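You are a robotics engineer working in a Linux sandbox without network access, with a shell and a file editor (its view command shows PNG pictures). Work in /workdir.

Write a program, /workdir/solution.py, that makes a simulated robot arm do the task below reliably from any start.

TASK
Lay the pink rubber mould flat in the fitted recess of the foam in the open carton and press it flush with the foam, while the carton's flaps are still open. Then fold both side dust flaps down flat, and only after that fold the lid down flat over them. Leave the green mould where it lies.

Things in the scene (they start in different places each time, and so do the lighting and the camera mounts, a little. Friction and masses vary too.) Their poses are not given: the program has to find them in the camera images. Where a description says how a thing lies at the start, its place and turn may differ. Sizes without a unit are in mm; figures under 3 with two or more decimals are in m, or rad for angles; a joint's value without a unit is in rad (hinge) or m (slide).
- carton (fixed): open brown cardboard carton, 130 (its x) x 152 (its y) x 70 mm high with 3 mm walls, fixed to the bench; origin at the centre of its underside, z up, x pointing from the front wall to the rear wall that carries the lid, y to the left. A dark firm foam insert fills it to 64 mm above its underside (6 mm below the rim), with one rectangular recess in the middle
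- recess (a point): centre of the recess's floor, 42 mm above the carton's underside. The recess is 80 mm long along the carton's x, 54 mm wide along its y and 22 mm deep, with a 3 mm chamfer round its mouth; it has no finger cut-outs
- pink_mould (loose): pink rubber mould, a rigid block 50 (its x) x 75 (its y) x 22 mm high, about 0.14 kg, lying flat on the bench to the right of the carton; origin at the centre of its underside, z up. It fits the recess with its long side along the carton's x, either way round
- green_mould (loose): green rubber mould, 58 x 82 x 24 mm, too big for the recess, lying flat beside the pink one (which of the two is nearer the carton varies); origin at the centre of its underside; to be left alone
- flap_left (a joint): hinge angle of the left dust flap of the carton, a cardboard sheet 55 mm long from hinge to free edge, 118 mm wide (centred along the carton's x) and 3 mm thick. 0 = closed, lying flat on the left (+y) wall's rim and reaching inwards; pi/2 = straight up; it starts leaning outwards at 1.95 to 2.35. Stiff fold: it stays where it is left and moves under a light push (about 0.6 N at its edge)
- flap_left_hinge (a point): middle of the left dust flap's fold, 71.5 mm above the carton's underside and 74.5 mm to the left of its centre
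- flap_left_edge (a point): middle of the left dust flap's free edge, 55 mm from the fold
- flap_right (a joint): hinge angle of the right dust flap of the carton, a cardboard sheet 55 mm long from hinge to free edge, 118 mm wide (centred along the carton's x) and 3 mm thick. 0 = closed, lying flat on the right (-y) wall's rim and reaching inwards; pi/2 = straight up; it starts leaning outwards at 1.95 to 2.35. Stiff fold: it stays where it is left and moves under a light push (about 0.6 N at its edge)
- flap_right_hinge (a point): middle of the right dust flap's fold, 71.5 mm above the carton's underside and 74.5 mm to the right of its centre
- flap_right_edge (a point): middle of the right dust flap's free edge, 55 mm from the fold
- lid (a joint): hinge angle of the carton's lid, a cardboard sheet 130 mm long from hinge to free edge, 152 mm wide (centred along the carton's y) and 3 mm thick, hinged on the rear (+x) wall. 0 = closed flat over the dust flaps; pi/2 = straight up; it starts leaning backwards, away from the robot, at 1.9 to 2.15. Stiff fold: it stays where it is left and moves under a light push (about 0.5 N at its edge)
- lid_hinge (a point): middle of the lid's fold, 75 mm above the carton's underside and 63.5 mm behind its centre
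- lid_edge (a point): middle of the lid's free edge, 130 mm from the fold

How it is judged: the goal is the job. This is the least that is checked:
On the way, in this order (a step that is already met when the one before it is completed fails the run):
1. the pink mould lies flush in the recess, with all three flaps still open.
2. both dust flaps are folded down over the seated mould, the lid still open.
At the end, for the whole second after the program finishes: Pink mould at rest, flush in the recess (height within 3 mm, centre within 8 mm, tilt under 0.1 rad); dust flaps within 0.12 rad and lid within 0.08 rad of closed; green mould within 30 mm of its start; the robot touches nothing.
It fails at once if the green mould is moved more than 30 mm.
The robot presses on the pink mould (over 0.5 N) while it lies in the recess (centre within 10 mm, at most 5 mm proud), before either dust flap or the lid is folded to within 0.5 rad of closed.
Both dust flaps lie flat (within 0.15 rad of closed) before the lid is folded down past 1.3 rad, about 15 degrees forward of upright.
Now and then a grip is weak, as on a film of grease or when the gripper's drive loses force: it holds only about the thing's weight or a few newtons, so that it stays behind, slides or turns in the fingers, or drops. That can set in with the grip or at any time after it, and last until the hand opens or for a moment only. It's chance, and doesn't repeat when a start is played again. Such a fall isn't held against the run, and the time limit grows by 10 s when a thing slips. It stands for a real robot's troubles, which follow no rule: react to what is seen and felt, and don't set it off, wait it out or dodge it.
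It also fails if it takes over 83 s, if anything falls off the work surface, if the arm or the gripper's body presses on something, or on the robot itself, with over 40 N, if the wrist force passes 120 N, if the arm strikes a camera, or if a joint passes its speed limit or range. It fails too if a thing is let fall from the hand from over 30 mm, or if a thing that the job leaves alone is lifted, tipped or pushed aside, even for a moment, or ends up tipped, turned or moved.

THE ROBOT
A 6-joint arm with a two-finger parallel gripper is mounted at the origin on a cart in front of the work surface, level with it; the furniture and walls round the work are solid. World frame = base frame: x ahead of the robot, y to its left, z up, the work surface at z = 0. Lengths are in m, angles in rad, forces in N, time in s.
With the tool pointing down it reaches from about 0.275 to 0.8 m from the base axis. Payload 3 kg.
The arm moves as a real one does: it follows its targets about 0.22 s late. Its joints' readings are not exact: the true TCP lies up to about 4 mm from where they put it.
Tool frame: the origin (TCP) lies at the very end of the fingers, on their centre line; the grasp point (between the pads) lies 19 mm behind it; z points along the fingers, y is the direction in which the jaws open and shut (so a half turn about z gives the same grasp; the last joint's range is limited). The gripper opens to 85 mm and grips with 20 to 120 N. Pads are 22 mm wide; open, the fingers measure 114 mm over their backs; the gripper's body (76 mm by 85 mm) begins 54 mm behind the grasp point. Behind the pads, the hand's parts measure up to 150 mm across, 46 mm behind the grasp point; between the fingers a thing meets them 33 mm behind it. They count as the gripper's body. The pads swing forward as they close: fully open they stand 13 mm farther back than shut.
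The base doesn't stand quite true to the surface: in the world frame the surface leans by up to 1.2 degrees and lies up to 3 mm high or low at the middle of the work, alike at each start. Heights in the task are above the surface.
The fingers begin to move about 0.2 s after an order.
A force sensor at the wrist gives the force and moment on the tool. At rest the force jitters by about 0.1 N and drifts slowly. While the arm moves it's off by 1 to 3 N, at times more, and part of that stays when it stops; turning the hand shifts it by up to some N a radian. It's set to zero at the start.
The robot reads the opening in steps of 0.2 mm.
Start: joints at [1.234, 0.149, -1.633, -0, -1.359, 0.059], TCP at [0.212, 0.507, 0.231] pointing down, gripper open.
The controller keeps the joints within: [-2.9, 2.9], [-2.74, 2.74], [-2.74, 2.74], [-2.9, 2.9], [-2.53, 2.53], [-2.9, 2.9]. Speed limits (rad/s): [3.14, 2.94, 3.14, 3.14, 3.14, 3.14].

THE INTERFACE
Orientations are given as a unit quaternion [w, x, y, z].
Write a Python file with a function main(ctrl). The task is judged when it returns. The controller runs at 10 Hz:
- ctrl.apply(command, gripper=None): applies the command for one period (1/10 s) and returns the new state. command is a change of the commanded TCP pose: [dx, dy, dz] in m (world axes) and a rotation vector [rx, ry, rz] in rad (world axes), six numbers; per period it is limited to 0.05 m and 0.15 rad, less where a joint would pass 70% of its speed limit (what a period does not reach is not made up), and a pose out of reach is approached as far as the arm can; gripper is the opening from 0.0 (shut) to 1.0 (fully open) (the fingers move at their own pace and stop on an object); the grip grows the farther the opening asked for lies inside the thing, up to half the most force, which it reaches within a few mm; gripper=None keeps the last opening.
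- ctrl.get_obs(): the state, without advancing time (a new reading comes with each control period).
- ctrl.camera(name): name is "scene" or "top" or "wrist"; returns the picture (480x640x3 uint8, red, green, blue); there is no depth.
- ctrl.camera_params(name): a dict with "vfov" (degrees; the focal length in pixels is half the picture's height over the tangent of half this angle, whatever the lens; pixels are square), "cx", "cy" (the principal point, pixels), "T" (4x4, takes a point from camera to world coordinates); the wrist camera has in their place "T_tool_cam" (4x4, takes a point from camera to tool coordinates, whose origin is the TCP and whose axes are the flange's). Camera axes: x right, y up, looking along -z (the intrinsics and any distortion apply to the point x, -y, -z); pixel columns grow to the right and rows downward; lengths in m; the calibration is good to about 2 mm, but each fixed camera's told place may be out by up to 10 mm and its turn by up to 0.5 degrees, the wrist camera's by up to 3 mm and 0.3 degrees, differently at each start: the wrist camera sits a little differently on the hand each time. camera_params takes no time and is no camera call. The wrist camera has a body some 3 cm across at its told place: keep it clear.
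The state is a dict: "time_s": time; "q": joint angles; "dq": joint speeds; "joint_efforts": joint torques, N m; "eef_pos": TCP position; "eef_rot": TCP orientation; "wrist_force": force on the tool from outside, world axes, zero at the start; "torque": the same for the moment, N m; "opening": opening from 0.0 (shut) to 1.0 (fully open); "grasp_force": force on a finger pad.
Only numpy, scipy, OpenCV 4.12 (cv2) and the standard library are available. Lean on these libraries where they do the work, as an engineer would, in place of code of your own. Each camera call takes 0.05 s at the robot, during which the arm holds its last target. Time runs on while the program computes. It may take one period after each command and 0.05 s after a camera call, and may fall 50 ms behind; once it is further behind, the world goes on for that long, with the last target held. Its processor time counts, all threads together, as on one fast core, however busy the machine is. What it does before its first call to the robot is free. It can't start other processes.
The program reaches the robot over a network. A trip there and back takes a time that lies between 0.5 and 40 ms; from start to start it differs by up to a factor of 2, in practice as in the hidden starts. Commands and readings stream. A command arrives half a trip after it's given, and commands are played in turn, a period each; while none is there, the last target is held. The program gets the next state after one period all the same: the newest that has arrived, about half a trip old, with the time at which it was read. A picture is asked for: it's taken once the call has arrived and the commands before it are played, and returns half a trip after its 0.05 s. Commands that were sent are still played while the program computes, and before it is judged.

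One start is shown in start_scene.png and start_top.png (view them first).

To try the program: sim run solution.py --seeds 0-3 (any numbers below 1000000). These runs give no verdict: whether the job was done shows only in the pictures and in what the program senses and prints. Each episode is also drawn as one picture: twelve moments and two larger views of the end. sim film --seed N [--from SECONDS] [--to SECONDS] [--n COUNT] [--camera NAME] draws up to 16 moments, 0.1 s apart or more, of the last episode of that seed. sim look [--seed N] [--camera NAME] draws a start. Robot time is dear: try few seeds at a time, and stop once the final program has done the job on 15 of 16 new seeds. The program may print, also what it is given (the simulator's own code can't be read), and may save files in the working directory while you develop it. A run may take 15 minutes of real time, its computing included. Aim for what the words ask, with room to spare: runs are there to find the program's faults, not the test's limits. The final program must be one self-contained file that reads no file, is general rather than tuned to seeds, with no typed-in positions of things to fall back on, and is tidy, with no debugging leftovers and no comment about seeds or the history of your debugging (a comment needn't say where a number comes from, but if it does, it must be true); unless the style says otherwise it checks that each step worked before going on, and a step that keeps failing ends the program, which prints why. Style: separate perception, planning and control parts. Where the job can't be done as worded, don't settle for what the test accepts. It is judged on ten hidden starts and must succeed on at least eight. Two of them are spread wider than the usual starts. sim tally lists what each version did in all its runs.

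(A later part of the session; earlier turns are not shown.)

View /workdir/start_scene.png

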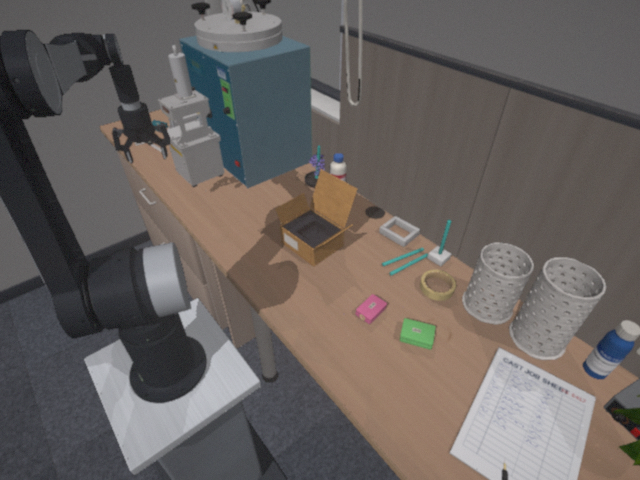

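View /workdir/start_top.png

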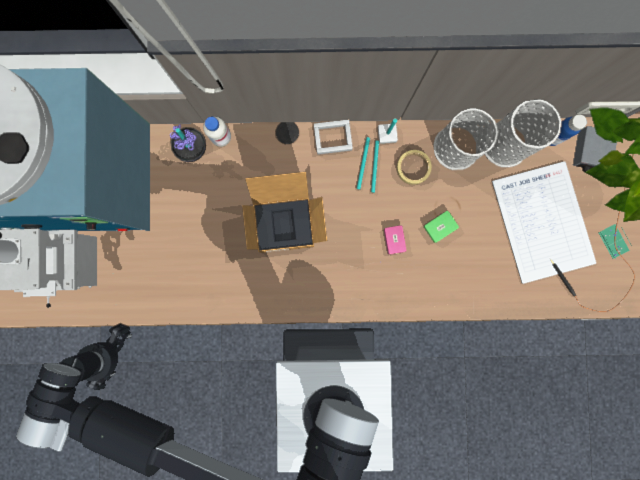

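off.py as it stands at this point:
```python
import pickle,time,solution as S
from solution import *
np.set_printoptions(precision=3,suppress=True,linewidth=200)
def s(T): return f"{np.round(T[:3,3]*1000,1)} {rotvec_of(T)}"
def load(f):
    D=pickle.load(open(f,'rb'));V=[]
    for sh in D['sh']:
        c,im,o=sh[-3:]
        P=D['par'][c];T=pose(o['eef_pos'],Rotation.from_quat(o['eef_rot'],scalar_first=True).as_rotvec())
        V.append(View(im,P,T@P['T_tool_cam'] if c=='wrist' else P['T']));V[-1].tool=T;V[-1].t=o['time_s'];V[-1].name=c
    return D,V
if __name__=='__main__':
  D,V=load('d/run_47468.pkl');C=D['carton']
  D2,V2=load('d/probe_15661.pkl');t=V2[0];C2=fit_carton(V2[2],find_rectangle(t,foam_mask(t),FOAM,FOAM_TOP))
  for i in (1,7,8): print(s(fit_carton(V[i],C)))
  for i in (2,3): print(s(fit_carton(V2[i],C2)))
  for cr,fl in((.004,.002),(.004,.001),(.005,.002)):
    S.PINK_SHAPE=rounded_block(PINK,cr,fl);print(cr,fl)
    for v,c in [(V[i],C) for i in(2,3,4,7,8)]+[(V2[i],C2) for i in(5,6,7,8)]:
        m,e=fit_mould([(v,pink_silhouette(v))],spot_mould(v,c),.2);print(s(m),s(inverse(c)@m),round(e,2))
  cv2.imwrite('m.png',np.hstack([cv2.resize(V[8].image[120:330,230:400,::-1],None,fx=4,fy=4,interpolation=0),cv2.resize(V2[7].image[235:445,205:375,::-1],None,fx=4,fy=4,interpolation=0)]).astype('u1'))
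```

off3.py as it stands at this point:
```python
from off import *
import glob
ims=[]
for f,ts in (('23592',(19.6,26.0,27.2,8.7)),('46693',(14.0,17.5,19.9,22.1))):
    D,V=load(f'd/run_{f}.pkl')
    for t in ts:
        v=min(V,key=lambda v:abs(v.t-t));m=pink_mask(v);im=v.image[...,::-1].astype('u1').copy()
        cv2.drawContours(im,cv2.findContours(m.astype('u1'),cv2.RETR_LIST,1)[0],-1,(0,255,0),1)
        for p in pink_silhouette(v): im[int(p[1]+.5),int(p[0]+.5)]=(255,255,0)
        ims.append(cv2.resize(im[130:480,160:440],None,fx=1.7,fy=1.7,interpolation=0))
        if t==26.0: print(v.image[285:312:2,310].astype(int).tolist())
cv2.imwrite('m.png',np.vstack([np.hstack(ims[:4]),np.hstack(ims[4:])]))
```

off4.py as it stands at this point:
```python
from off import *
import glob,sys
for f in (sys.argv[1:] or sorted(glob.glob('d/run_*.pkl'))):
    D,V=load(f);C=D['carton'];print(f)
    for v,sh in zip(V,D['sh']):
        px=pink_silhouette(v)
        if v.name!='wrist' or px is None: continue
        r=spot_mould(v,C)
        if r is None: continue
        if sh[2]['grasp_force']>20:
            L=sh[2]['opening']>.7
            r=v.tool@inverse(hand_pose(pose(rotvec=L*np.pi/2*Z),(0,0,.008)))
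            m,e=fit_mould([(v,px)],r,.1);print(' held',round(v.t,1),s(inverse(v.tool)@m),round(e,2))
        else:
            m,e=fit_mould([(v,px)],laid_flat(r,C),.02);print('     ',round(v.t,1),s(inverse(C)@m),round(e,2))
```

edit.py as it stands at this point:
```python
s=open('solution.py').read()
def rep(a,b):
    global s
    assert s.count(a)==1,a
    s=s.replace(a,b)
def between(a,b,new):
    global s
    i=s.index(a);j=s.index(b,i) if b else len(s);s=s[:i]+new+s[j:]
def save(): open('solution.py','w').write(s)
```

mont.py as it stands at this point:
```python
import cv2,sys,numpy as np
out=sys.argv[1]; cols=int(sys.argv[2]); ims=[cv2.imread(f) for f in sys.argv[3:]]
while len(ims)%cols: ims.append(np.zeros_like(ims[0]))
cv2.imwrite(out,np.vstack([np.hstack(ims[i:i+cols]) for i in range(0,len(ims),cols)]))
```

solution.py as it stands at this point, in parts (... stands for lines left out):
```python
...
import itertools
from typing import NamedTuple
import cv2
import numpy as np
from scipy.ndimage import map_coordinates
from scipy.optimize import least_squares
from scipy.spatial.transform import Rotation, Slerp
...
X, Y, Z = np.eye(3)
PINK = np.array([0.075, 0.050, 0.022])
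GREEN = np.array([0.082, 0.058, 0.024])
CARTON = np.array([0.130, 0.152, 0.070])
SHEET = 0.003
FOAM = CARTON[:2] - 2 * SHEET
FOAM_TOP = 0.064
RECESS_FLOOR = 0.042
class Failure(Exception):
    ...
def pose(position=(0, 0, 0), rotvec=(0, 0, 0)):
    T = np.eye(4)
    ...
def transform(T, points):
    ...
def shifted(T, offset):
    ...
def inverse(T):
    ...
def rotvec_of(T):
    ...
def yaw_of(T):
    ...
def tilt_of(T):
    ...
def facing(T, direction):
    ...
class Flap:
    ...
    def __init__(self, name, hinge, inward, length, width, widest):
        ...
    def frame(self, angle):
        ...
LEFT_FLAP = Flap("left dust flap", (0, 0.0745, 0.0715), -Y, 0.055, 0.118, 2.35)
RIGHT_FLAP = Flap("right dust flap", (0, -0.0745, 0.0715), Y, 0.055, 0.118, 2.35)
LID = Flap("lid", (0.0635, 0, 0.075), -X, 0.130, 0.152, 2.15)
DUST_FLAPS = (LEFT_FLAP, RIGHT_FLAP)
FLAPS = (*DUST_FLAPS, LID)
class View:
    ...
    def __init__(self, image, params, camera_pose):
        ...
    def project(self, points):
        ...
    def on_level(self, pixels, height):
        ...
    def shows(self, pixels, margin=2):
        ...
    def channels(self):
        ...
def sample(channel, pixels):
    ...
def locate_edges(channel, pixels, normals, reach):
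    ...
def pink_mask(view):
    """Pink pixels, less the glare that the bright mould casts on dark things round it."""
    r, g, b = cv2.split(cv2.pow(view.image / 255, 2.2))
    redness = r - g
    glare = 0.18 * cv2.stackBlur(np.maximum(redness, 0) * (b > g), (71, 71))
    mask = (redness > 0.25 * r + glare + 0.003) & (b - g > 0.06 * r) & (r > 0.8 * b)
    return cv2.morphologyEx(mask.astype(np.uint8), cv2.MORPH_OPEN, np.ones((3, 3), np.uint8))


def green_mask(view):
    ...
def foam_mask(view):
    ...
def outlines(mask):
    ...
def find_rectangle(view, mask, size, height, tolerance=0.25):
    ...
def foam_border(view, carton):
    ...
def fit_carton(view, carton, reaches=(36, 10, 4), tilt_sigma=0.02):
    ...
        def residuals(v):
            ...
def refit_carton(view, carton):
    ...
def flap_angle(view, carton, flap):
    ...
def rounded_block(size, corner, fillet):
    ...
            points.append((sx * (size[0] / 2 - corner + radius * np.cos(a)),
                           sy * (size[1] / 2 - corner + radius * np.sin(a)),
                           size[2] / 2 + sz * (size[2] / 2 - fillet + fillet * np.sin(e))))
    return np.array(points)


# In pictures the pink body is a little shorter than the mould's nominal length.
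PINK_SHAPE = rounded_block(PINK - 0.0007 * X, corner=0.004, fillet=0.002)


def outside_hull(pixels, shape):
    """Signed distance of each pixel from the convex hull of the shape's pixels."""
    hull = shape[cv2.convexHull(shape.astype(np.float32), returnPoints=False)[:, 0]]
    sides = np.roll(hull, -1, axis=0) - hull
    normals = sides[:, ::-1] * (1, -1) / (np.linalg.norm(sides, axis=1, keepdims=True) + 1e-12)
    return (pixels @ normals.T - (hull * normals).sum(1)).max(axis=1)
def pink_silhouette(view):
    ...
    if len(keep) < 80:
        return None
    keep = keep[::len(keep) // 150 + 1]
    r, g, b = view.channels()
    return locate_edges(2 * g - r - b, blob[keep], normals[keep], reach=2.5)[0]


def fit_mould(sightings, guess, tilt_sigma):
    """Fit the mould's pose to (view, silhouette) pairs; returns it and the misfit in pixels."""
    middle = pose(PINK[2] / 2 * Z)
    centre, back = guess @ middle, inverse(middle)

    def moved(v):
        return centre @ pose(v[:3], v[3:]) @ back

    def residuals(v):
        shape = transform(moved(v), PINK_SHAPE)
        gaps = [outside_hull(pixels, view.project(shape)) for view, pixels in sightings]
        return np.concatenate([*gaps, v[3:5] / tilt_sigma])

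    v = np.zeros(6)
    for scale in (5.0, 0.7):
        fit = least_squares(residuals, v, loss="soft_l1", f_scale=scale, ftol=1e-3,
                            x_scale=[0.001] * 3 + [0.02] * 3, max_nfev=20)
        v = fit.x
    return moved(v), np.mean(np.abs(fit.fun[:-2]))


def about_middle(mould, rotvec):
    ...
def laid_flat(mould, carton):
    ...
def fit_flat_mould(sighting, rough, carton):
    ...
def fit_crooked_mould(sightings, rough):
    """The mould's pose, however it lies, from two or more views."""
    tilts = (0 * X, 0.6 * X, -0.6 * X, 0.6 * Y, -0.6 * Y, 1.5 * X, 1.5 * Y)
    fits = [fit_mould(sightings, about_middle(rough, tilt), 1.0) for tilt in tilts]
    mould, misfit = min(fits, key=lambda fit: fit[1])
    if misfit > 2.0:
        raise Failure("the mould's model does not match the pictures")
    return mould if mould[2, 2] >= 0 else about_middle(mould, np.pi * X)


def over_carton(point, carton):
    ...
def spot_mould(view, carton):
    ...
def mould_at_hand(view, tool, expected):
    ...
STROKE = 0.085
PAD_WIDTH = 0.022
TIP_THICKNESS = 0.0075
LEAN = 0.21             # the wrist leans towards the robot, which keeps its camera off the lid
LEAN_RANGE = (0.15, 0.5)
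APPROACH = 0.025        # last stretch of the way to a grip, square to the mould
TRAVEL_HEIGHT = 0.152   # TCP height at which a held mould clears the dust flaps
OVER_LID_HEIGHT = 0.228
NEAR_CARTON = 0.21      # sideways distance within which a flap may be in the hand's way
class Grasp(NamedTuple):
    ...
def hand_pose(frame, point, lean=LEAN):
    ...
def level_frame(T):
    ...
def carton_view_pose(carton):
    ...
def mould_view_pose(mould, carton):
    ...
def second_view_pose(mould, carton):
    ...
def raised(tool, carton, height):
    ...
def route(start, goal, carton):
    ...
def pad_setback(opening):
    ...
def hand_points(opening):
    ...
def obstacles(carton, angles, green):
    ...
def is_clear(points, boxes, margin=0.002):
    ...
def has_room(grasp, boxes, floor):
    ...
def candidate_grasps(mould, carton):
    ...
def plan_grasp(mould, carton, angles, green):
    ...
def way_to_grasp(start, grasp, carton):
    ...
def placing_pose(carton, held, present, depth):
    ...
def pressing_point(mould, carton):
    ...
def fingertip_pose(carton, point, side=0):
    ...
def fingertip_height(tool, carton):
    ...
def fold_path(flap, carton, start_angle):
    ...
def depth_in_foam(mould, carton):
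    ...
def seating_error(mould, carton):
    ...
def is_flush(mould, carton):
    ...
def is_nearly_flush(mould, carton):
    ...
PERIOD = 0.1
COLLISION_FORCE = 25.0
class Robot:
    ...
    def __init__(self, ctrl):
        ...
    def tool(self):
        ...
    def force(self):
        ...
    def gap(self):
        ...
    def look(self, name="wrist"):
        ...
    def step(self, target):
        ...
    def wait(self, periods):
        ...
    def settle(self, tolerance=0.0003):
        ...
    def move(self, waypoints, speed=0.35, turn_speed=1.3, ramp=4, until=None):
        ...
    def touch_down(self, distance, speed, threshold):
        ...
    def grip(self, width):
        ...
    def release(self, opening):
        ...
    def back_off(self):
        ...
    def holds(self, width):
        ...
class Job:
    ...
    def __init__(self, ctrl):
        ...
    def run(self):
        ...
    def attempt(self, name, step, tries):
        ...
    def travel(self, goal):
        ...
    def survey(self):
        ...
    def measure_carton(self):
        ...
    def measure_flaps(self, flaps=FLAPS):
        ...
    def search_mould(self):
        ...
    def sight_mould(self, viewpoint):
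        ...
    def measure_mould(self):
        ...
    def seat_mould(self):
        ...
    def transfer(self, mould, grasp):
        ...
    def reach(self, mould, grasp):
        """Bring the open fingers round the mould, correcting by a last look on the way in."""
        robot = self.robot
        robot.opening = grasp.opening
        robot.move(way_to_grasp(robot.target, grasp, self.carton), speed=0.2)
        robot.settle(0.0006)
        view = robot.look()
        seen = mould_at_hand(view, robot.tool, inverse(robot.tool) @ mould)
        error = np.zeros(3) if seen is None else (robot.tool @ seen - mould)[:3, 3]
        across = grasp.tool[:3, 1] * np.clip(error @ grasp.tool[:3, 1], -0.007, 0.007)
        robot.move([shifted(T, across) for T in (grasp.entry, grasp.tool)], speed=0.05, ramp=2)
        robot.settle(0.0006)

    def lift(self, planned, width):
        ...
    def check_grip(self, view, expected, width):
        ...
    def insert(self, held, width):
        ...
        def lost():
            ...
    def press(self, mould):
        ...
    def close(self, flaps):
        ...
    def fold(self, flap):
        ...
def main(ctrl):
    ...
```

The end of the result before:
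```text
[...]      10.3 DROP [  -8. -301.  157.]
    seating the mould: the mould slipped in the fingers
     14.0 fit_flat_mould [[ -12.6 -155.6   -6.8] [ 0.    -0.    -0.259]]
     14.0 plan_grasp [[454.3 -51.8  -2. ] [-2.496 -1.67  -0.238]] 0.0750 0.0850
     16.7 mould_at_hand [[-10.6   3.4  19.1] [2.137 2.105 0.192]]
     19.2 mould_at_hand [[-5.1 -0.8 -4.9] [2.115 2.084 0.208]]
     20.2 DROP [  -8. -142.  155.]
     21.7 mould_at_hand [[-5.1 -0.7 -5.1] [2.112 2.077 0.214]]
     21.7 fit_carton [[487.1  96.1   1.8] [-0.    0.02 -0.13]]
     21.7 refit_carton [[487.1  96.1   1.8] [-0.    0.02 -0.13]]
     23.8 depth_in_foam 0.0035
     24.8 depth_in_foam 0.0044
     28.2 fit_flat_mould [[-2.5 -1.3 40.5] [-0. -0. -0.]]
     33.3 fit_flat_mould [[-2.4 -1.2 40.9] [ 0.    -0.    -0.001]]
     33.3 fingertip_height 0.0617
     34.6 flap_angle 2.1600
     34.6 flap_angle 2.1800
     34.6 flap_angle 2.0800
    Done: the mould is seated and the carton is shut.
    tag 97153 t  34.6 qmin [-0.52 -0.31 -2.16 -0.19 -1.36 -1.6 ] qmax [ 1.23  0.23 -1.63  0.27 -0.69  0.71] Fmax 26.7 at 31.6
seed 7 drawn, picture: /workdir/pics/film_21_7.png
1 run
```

```bash
cd /workdir; cat > off3.py <<'E'
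from off import *
import sys
ims=[]
D,V=load(f'd/run_{sys.argv[1]}.pkl')
for t in map(float,sys.argv[2:]):
    v=min(V,key=lambda v:abs(v.t-t));m=pink_mask(v);im=v.image[...,::-1].astype('u1').copy()
    cv2.drawContours(im,cv2.findContours(m.astype('u1'),cv2.RETR_LIST,1)[0],-1,(0,255,0),1)
    px=pink_silhouette(v);c=px.mean(0)
    for p in px: im[int(p[1]+.5),int(p[0]+.5)]=(255,255,0)
    ims.append(cv2.resize(cv2.getRectSubPix(im,(240,280),(round(c[0])+.5,round(c[1])+.5)),None,fx=2.6,fy=2.6,interpolation=0))
cv2.imwrite('m.png',np.hstack(ims))
E
python3 off3.py 97153 6.6 9.1 14; python3 off4.py d/run_97153.pkl
```

View /workdir/m.png

```text
d/run_97153.pkl
      5.3 [ -14.8 -422.9   -2.1] [ 0.015 -0.008 -0.958] 0.11
      6.6 [ -15.2 -422.2   -2. ] [ 0.011 -0.004 -0.958] 0.86
 held 9.1 [-3.3 -1.7  8.8] [-3.116 -0.015 -0.219] 0.96
      11.5 [ -12.9 -157.7   -3.8] [ 0.083  0.051 -0.261] 0.39
      12.3 [ -12.7 -157.7    0.7] [ 0.088  0.056 -0.261] 0.31
      14.0 [ -12.5 -155.5   -6.8] [ 0.011 -0.013 -0.259] 0.42
      16.7 [ -10.4 -160.5    0.1] [ 0.021 -0.008 -0.245] 0.63
 held 19.2 [-5.1 -0.8 -4.9] [2.117 2.085 0.206] 0.83
 held 21.7 [-5.1 -0.7 -5.1] [2.113 2.079 0.214] 0.81
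      28.2 [-2.4 -1.3 40.5] [-0.    -0.008 -0.   ] 0.09
      33.3 [-2.3 -1.2 40.9] [ 0.002 -0.007 -0.001] 0.1
      34.6 [-2.6 -1.4 40.2] [-0.001  0.002  0.   ] 0.07
```

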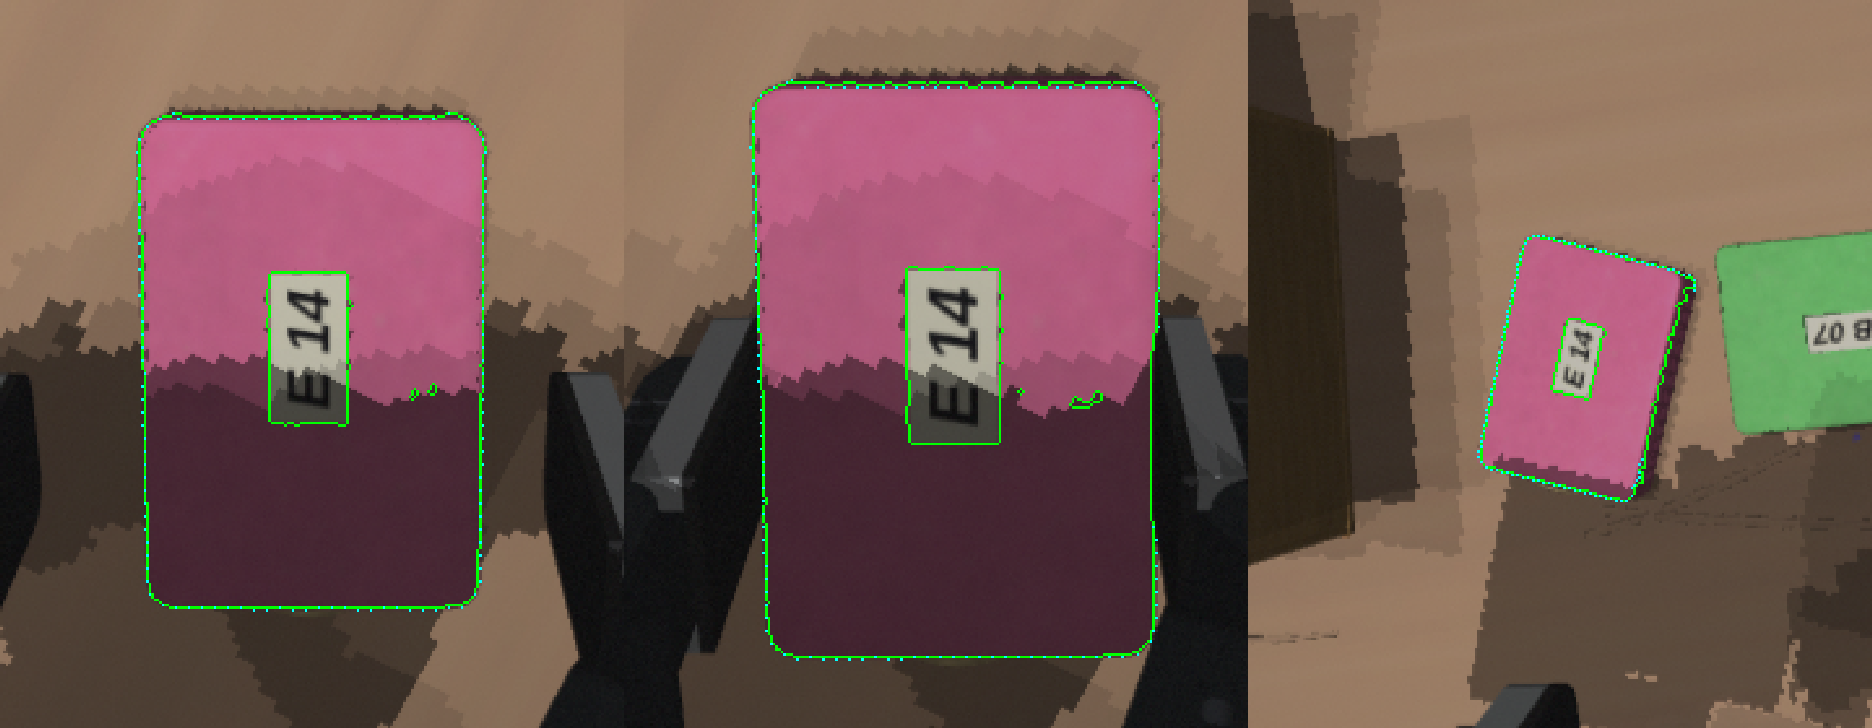

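```bash
cd /workdir; python3 - <<'E'
from edit import *
rep("    mask = (redness > 0.25 * r + glare + 0.003) & (b - g > 0.06 * r) & (r > 0.8 * b)\n",
"    vivid = (redness > 0.25 * r + glare + 0.003) | (redness > 0.62 * r + 0.002)\n    mask = vivid & (b - g > 0.06 * r) & (r > 0.8 * b)\n")
rep('''def fit_mould(sightings, guess, tilt_sigma):
    """Fit the mould's pose to (view, silhouette) pairs; returns it and the misfit in pixels."""
''','''def fit_mould(sightings, guess, tilt_sigma, sides_visible=False):
    """Fit the mould's pose to (view, silhouette) pairs; returns it and the misfit in pixels.

    Its sides may be hidden or too dark to see, so unless they are taken to be visible, the
    silhouette may run anywhere between the outline of its top and that of the whole block.
    """
''')
rep('''        gaps = [outside_hull(pixels, view.project(shape)) for view, pixels in sightings]
''','''        gaps = []
        for view, pixels in sightings:
            drawn = view.project(shape)
            beyond_block = outside_hull(pixels, drawn)
            beyond_top = beyond_block if sides_visible else outside_hull(pixels, drawn[PINK_TOP])
            gaps.append(np.maximum(beyond_block, 0) + np.minimum(beyond_top, 0))
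''')
rep("fillet=0.002)\n","fillet=0.002)\nPINK_TOP = PINK_SHAPE[:, 2] > PINK[2] / 2\n")
rep("about_middle(rough, tilt), 1.0) for","about_middle(rough, tilt), 1.0, sides_visible=True) for")
rep('''        robot.move([shifted(T, across) for T in (grasp.entry, grasp.tool)], speed=0.05, ramp=2)''',
'''        correction = across + np.clip(error[2], 0, 0.005) * Z
        robot.move([shifted(T, correction) for T in (grasp.entry, grasp.tool)], speed=0.05, ramp=2)''')
save()
E
python3 off3.py 97153 6.6 9.1 14; cp m.png m1.png;python3 off3.py 23592 14.1 22.1 27.7;  python3 mont.py m.png 1 m1.png m.png; python3 off4.py
```

View /workdir/m.png

```text
d/run_20019.pkl
      5.4 [ 101.3 -464.7   -4. ] [ 0.     0.008 -1.361] 0.13
      9.0 [  97.9 -464.7   -2.3] [ 0.004  0.019 -1.359] 0.26
      11.4 [  97.9 -464.9   -4.5] [ 0.002  0.004 -1.359] 0.1
 held 14.9 [-2.   0.9  7.6] [ 3.112 -0.002  0.353] 0.32
 held 18.1 [-1.8  0.9  7.3] [ 3.113 -0.     0.341] 0.28
      22.6 [-0.6  0.2 41.4] [ 0.003 -0.006  0.   ] 0.09
      27.6 [-0.6 -0.2 41.4] [ 0.005 -0.008 -0.001] 0.11
      29.0 [-0.6 -0.5 40.9] [ 0.003 -0.001 -0.001] 0.08
      41.4 [ -0.7 -10.5  43.2] [-0.628  0.005 -0.001] 0.61
d/run_23592.pkl
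      5.1 [ 137.1 -436.7   -3.8] [-0.002 -0.    -0.368] 0.1
      6.5 [ 137.3 -437.    -2.2] [-0.003  0.006 -0.367] 0.27
 held 9.0 [-1.9 -0.6  7.3] [ 3.115 -0.006  0.353] 0.4
      12.0 [-2.3 -4.9 53.7] [-0.418 -0.03  -0.011] 0.15
      12.8 [-2.7 -6.1 58. ] [-0.407 -0.037 -0.011] 0.19
      14.1 [-0.2 -1.6 57.7] [-0.035 -0.19  -0.015] 0.81
      15.2 [-3.2 -4.6 51.5] [-0.367 -0.003 -0.   ] 0.19
      17.8 [-2.4 -3.8 51.8] [-0.268 -0.003  0.002] 0.63
 held 20.3 [ 4.9 -0.9  8.7] [1.963 1.963 0.497] 0.27
 held 22.1 [ 5.  -1.1  8.9] [1.971 1.966 0.484] 0.23
      27.7 [-0.5 -0.6 40.4] [ 0.004 -0.005 -0.015] 0.12
      32.4 [-0.9 -0.9 40.5] [ 0.007 -0.007 -0.006] 0.14
      33.8 [-1.  -1.  40.1] [ 0.001 -0.002 -0.007] 0.12
d/run_30623.pkl
      5.4 [-183.  -358.5   -2.5] [ 0.001 -0.001  0.505] 0.08
 held 9.1 [-2.7 -0.3  7.7] [-3.121 -0.008 -0.324] 0.1
 held 11.7 [-2.4 -0.2  7.4] [-3.121 -0.009 -0.317] 0.11
      16.5 [-0.6  0.6 41.8] [ 0.002 -0.008 -0.024] 0.11
      21.4 [-1.1  0.3 41.9] [ 0.002 -0.011 -0.025] 0.11
      22.8 [-1.2  0.3 41.1] [ 0.001 -0.003 -0.025] 0.08
      35.3 [ -1.3 -10.3  42.6] [-0.608 -0.003 -0.002] 0.55
d/run_32039.pkl
      5.3 [ 127.9 -381.6   -1.8] [-0.     0.002 -0.803] 0.08
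 held 8.9 [-1.6 -1.2  7.4] [3.116 0.004 0.36 ] 0.35
 held 11.8 [-1.3 -1.2  7.1] [3.119 0.005 0.348] 0.33
      16.4 [-1.7  0.1 41. ] [ 0.005 -0.009 -0.005] 0.16
      21.5 [-2.3  0.1 40.9] [ 0.004 -0.006 -0.005] 0.11
      22.8 [-2.5 -0.2 39.9] [ 0.001  0.    -0.006] 0.08
      35.2 [ -2.4 -10.4  43.4] [-0.644 -0.004 -0.007] 0.58
d/run_44899.pkl
      5.0 [ -62.5 -412.5    0. ] [0.002 0.007 0.058] 0.15
 held 8.1 [-1.  -0.2  7.1] [3.123 0.001 0.337] 0.13
      9.9 [ -50.4 -233.9    1.1] [ 0.025 -0.027 -0.866] 0.18
      10.0 [ -50.3 -233.9    1.1] [ 0.025 -0.027 -0.866] 0.19
      12.1 [ -49.3 -232.7   -0.6] [ 0.001  0.002 -0.868] 0.09
 held 15.2 [-1.3 -0.2  7.2] [3.123 0.001 0.332] 0.11
      16.9 [ -62.2 -184.     2.1] [ 0.009 -0.014 -1.122] 0.15
      17.0 [ -62.6 -184.     1.6] [ 0.007 -0.014 -1.122] 0.14
      18.5 [ -63.5 -184.2   -1.4] [-0.004  0.002 -1.123] 0.11
 held 23.7 [-4.2 -0.6  3.6] [-3.121  0.002 -0.347] 0.28
      26.8 [-2.6 32.9 65.8] [-0.004  0.03   0.083] 0.16
      30.6 [-5.8 33.6 63.1] [-0.001  0.001  0.086] 0.06
      31.4 [-5.8 33.6 63.2] [0.    0.002 0.086] 0.05
d/run_46693.pkl
      5.1 [  80.5 -424.8   -2.2] [ 0.001 -0.002 -0.582] 0.07
 held 8.7 [-1.8  0.6  7.1] [-3.121  0.002 -0.336] 0.09
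      11.1 [  10.7 -216.3   -0.2] [-0.025  0.003 -0.26 ] 0.29
      11.9 [  10.8 -216.5    4. ] [-0.028  0.001 -0.261] 0.3
      14.0 [  10.3 -215.7   -1.2] [ 0.001 -0.007 -0.262] 0.12
 held 17.5 [-1.7  0.6  7.3] [-3.118  0.001 -0.322] 0.18
      19.9 [ 1.1 -1.1 42.2] [ 0.002 -0.011  0.008] 0.13
      20.7 [ 0.5 -1.9 46.5] [-0.001 -0.001  0.011] 0.09
      22.1 [ 0.8 -1.3 41.8] [ 0.002 -0.008  0.01 ] 0.14
      27.1 [ 0.4 -1.6 41.6] [ 0.    -0.008  0.005] 0.12
      28.4 [ 0.3 -1.6 41.2] [ 0.004 -0.001  0.006] 0.15
d/run_47468.pkl
      5.6 [ -28.9 -544.6    2.3] [ 0.001 -0.001 -0.33 ] 0.14
      8.8 [ -28.3 -540.1    4.3] [-0.011  0.004 -0.368] 0.33
      11.4 [ -25.6 -531.1    2.3] [ 0.007 -0.005 -0.448] 0.19
 held 14.6 [-1.4  0.4  8.1] [ 3.101 -0.008  0.404] 0.3
 held 18.1 [-1.4  0.3  8. ] [ 3.103 -0.008  0.404] 0.27
      23.2 [-1.3  1.  41.6] [ 0.001 -0.002 -0.025] 0.1
      28.6 [-1.4  0.5 41.6] [ 0.001 -0.003 -0.025] 0.12
      40.8 [ -1.5 -10.7  43.7] [-0.624  0.    -0.001] 0.68
d/run_49479.pkl
      5.8 [-115.4 -403.6   -3.8] [ 0.007 -0.005 -1.397] 0.14
 held 9.3 [-1.7 -0.5  8.1] [3.119 0.001 0.355] 0.38
 held 12.5 [-1.4 -0.5  7.7] [3.122 0.002 0.353] 0.29
      17.3 [-0.4  1.7 42.2] [0.004 0.002 0.   ] 0.1
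      22.4 [-0.8  1.5 42.2] [ 0.004 -0.003  0.   ] 0.14
      23.7 [-1.   1.3 41.7] [ 0.006 -0.    -0.001] 0.14
      36.4 [ -1.1 -10.3  42.7] [-0.601  0.002  0.001] 0.55
d/run_72902.pkl
      2.5 [ -43.7 -224.7    2. ] [-0.     0.001 -1.094] 0.03
      5.3 [ -42.5 -222.2   -1.7] [ 0.004  0.003 -1.089] 0.11
      6.6 [ -42.8 -222.4   -0.7] [ 0.005  0.005 -1.09 ] 0.19
 held 9.1 [-1.8 -0.   7.4] [3.119 0.001 0.35 ] 0.34
 held 12.3 [-1.5  0.   7. ] [ 3.118 -0.001  0.343] 0.3
      16.9 [-0.5  1.8 41.6] [ 0.002 -0.004 -0.005] 0.1
      21.8 [-1.   1.7 41.6] [ 0.002 -0.006 -0.005] 0.1
      23.1 [-1.1  2.1 41. ] [ 0.002 -0.    -0.004] 0.08
      35.2 [ -1.1 -10.5  43.6] [-0.652 -0.001  0.001] 0.58
d/run_73080.pkl
      2.4 [  -5.7 -157.1    2.3] [ 0.395 -0.091 -0.283] 0.63
      4.7 [  -5.6 -158.1    2.2] [-0.014 -0.025 -0.333] 0.23
      7.5 [  -3.8 -163.1    0.4] [-0.005  0.    -0.324] 0.05
 held 9.9 [-7.7 -1.5  2.1] [2.101 2.107 0.235] 0.11
 held 12.5 [-7.6 -1.5  2. ] [2.102 2.11  0.233] 0.09
      19.0 [ 0.3  1.4 41.2] [ 0.001 -0.009 -0.   ] 0.07
      24.1 [-0.2  1.3 41.3] [-0.001 -0.007  0.001] 0.08
      25.4 [-0.3  1.3 40.8] [ 0.    -0.001  0.002] 0.06
      37.4 [ -0.5 -10.5  43. ] [-0.625  0.004 -0.001] 0.55
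d/run_84617.pkl
      5.3 [ -99.1 -399.7   -1.6] [ 0.003 -0.001  0.516] 0.06
 held 9.0 [-2.7 -2.9  8. ] [-3.108 -0.005 -0.328] 0.28
 held 11.8 [-2.5 -2.8  7.7] [-3.114 -0.006 -0.312] 0.3
      16.4 [-0.1  0.9 41.1] [ 0.001 -0.006 -0.019] 0.09
      21.3 [-0.8  0.6 41.1] [ 0.001 -0.005 -0.017] 0.07
      22.6 [-0.8  0.6 40.4] [ 0.001 -0.003 -0.017] 0.07
      34.7 [ -0.9 -10.8  42.6] [-0.628  0.001 -0.004] 0.58
d/run_85923.pkl
      5.5 [  85.5 -490.2   -5.3] [0.001 0.003 0.502] 0.09
 held 9.2 [-1.9 -0.   6.2] [-3.122 -0.002 -0.343] 0.4
      12.0 [  3.7 -43.1  63.4] [ 0.016 -0.004 -0.085] 0.12
      12.8 [  3.5 -44.   67.8] [ 0.015 -0.009 -0.083] 0.1
      14.0 [  3.4 -44.   62.1] [-0.     0.002 -0.087] 0.08
 held 18.6 [-0.8 -0.   1.1] [2.111 2.111 0.212] 0.14
 held 20.1 [-0.9 -0.1  1.1] [2.109 2.111 0.219] 0.15
      26.1 [-0.8 -0.2 40.6] [ 0.004 -0.011 -0.024] 0.09
      30.8 [-1.2 -0.8 40.6] [ 0.005 -0.008 -0.011] 0.1
      32.1 [-1.2 -0.9 40. ] [ 0.003 -0.003 -0.012] 0.12
d/run_87223.pkl
      2.5 [   1.2 -292.4 -102.5] [ 0.012 -0.192  0.363] 0.44
      5.5 [   9.8 -245.2   -2.4] [-0.003  0.001 -1.24 ] 0.07
      7.0 [   9.7 -244.8   -1.6] [-0.007  0.003 -1.239] 0.09
 held 9.5 [-2.4  1.   7.7] [ 3.118 -0.002  0.332] 0.1
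 held 12.8 [-1.5  1.   6.8] [3.126 0.    0.308] 1.41
      17.6 [-0.2  1.1 40.5] [ 0.001 -0.001 -0.007] 0.08
      22.7 [-0.8  0.9 40.6] [ 0.001  0.001 -0.008] 0.08
      24.0 [-0.6  0.7 39.6] [-0.001  0.001 -0.007] 0.06
      36.3 [ -0.6 -10.6  42.7] [-0.63  -0.001 -0.   ] 0.6
d/run_97153.pkl
      5.3 [ -14.9 -422.9   -2.1] [ 0.011 -0.004 -0.958] 0.12
      6.6 [ -14.9 -423.1   -0.7] [-0.001 -0.002 -0.959] 0.14
 held 9.1 [-1.7 -1.1  7.5] [-3.121  0.003 -0.336] 0.13
      11.5 [ -11.  -158.    -0.5] [ 0.025 -0.018 -0.246] 0.17
      12.3 [ -11.  -158.1    3.8] [ 0.023 -0.014 -0.246] 0.17
      14.0 [ -12.4 -157.2   -3.4] [-0.002 -0.001 -0.249] 0.06
      16.7 [ -10.3 -160.4    0.2] [ 0.021 -0.012 -0.244] 0.6
 held 19.2 [-5.1 -0.7 -5. ] [2.116 2.078 0.204] 0.78
 held 21.7 [-5.  -0.6 -5.2] [2.111 2.072 0.213] 0.74
      28.2 [-2.4 -1.3 40.5] [-0.    -0.008 -0.   ] 0.09
      33.3 [-2.3 -1.2 40.9] [ 0.002 -0.007 -0.001] 0.1
      34.6 [-2.6 -1.4 40.2] [-0.001  0.002  0.   ] 0.07
```

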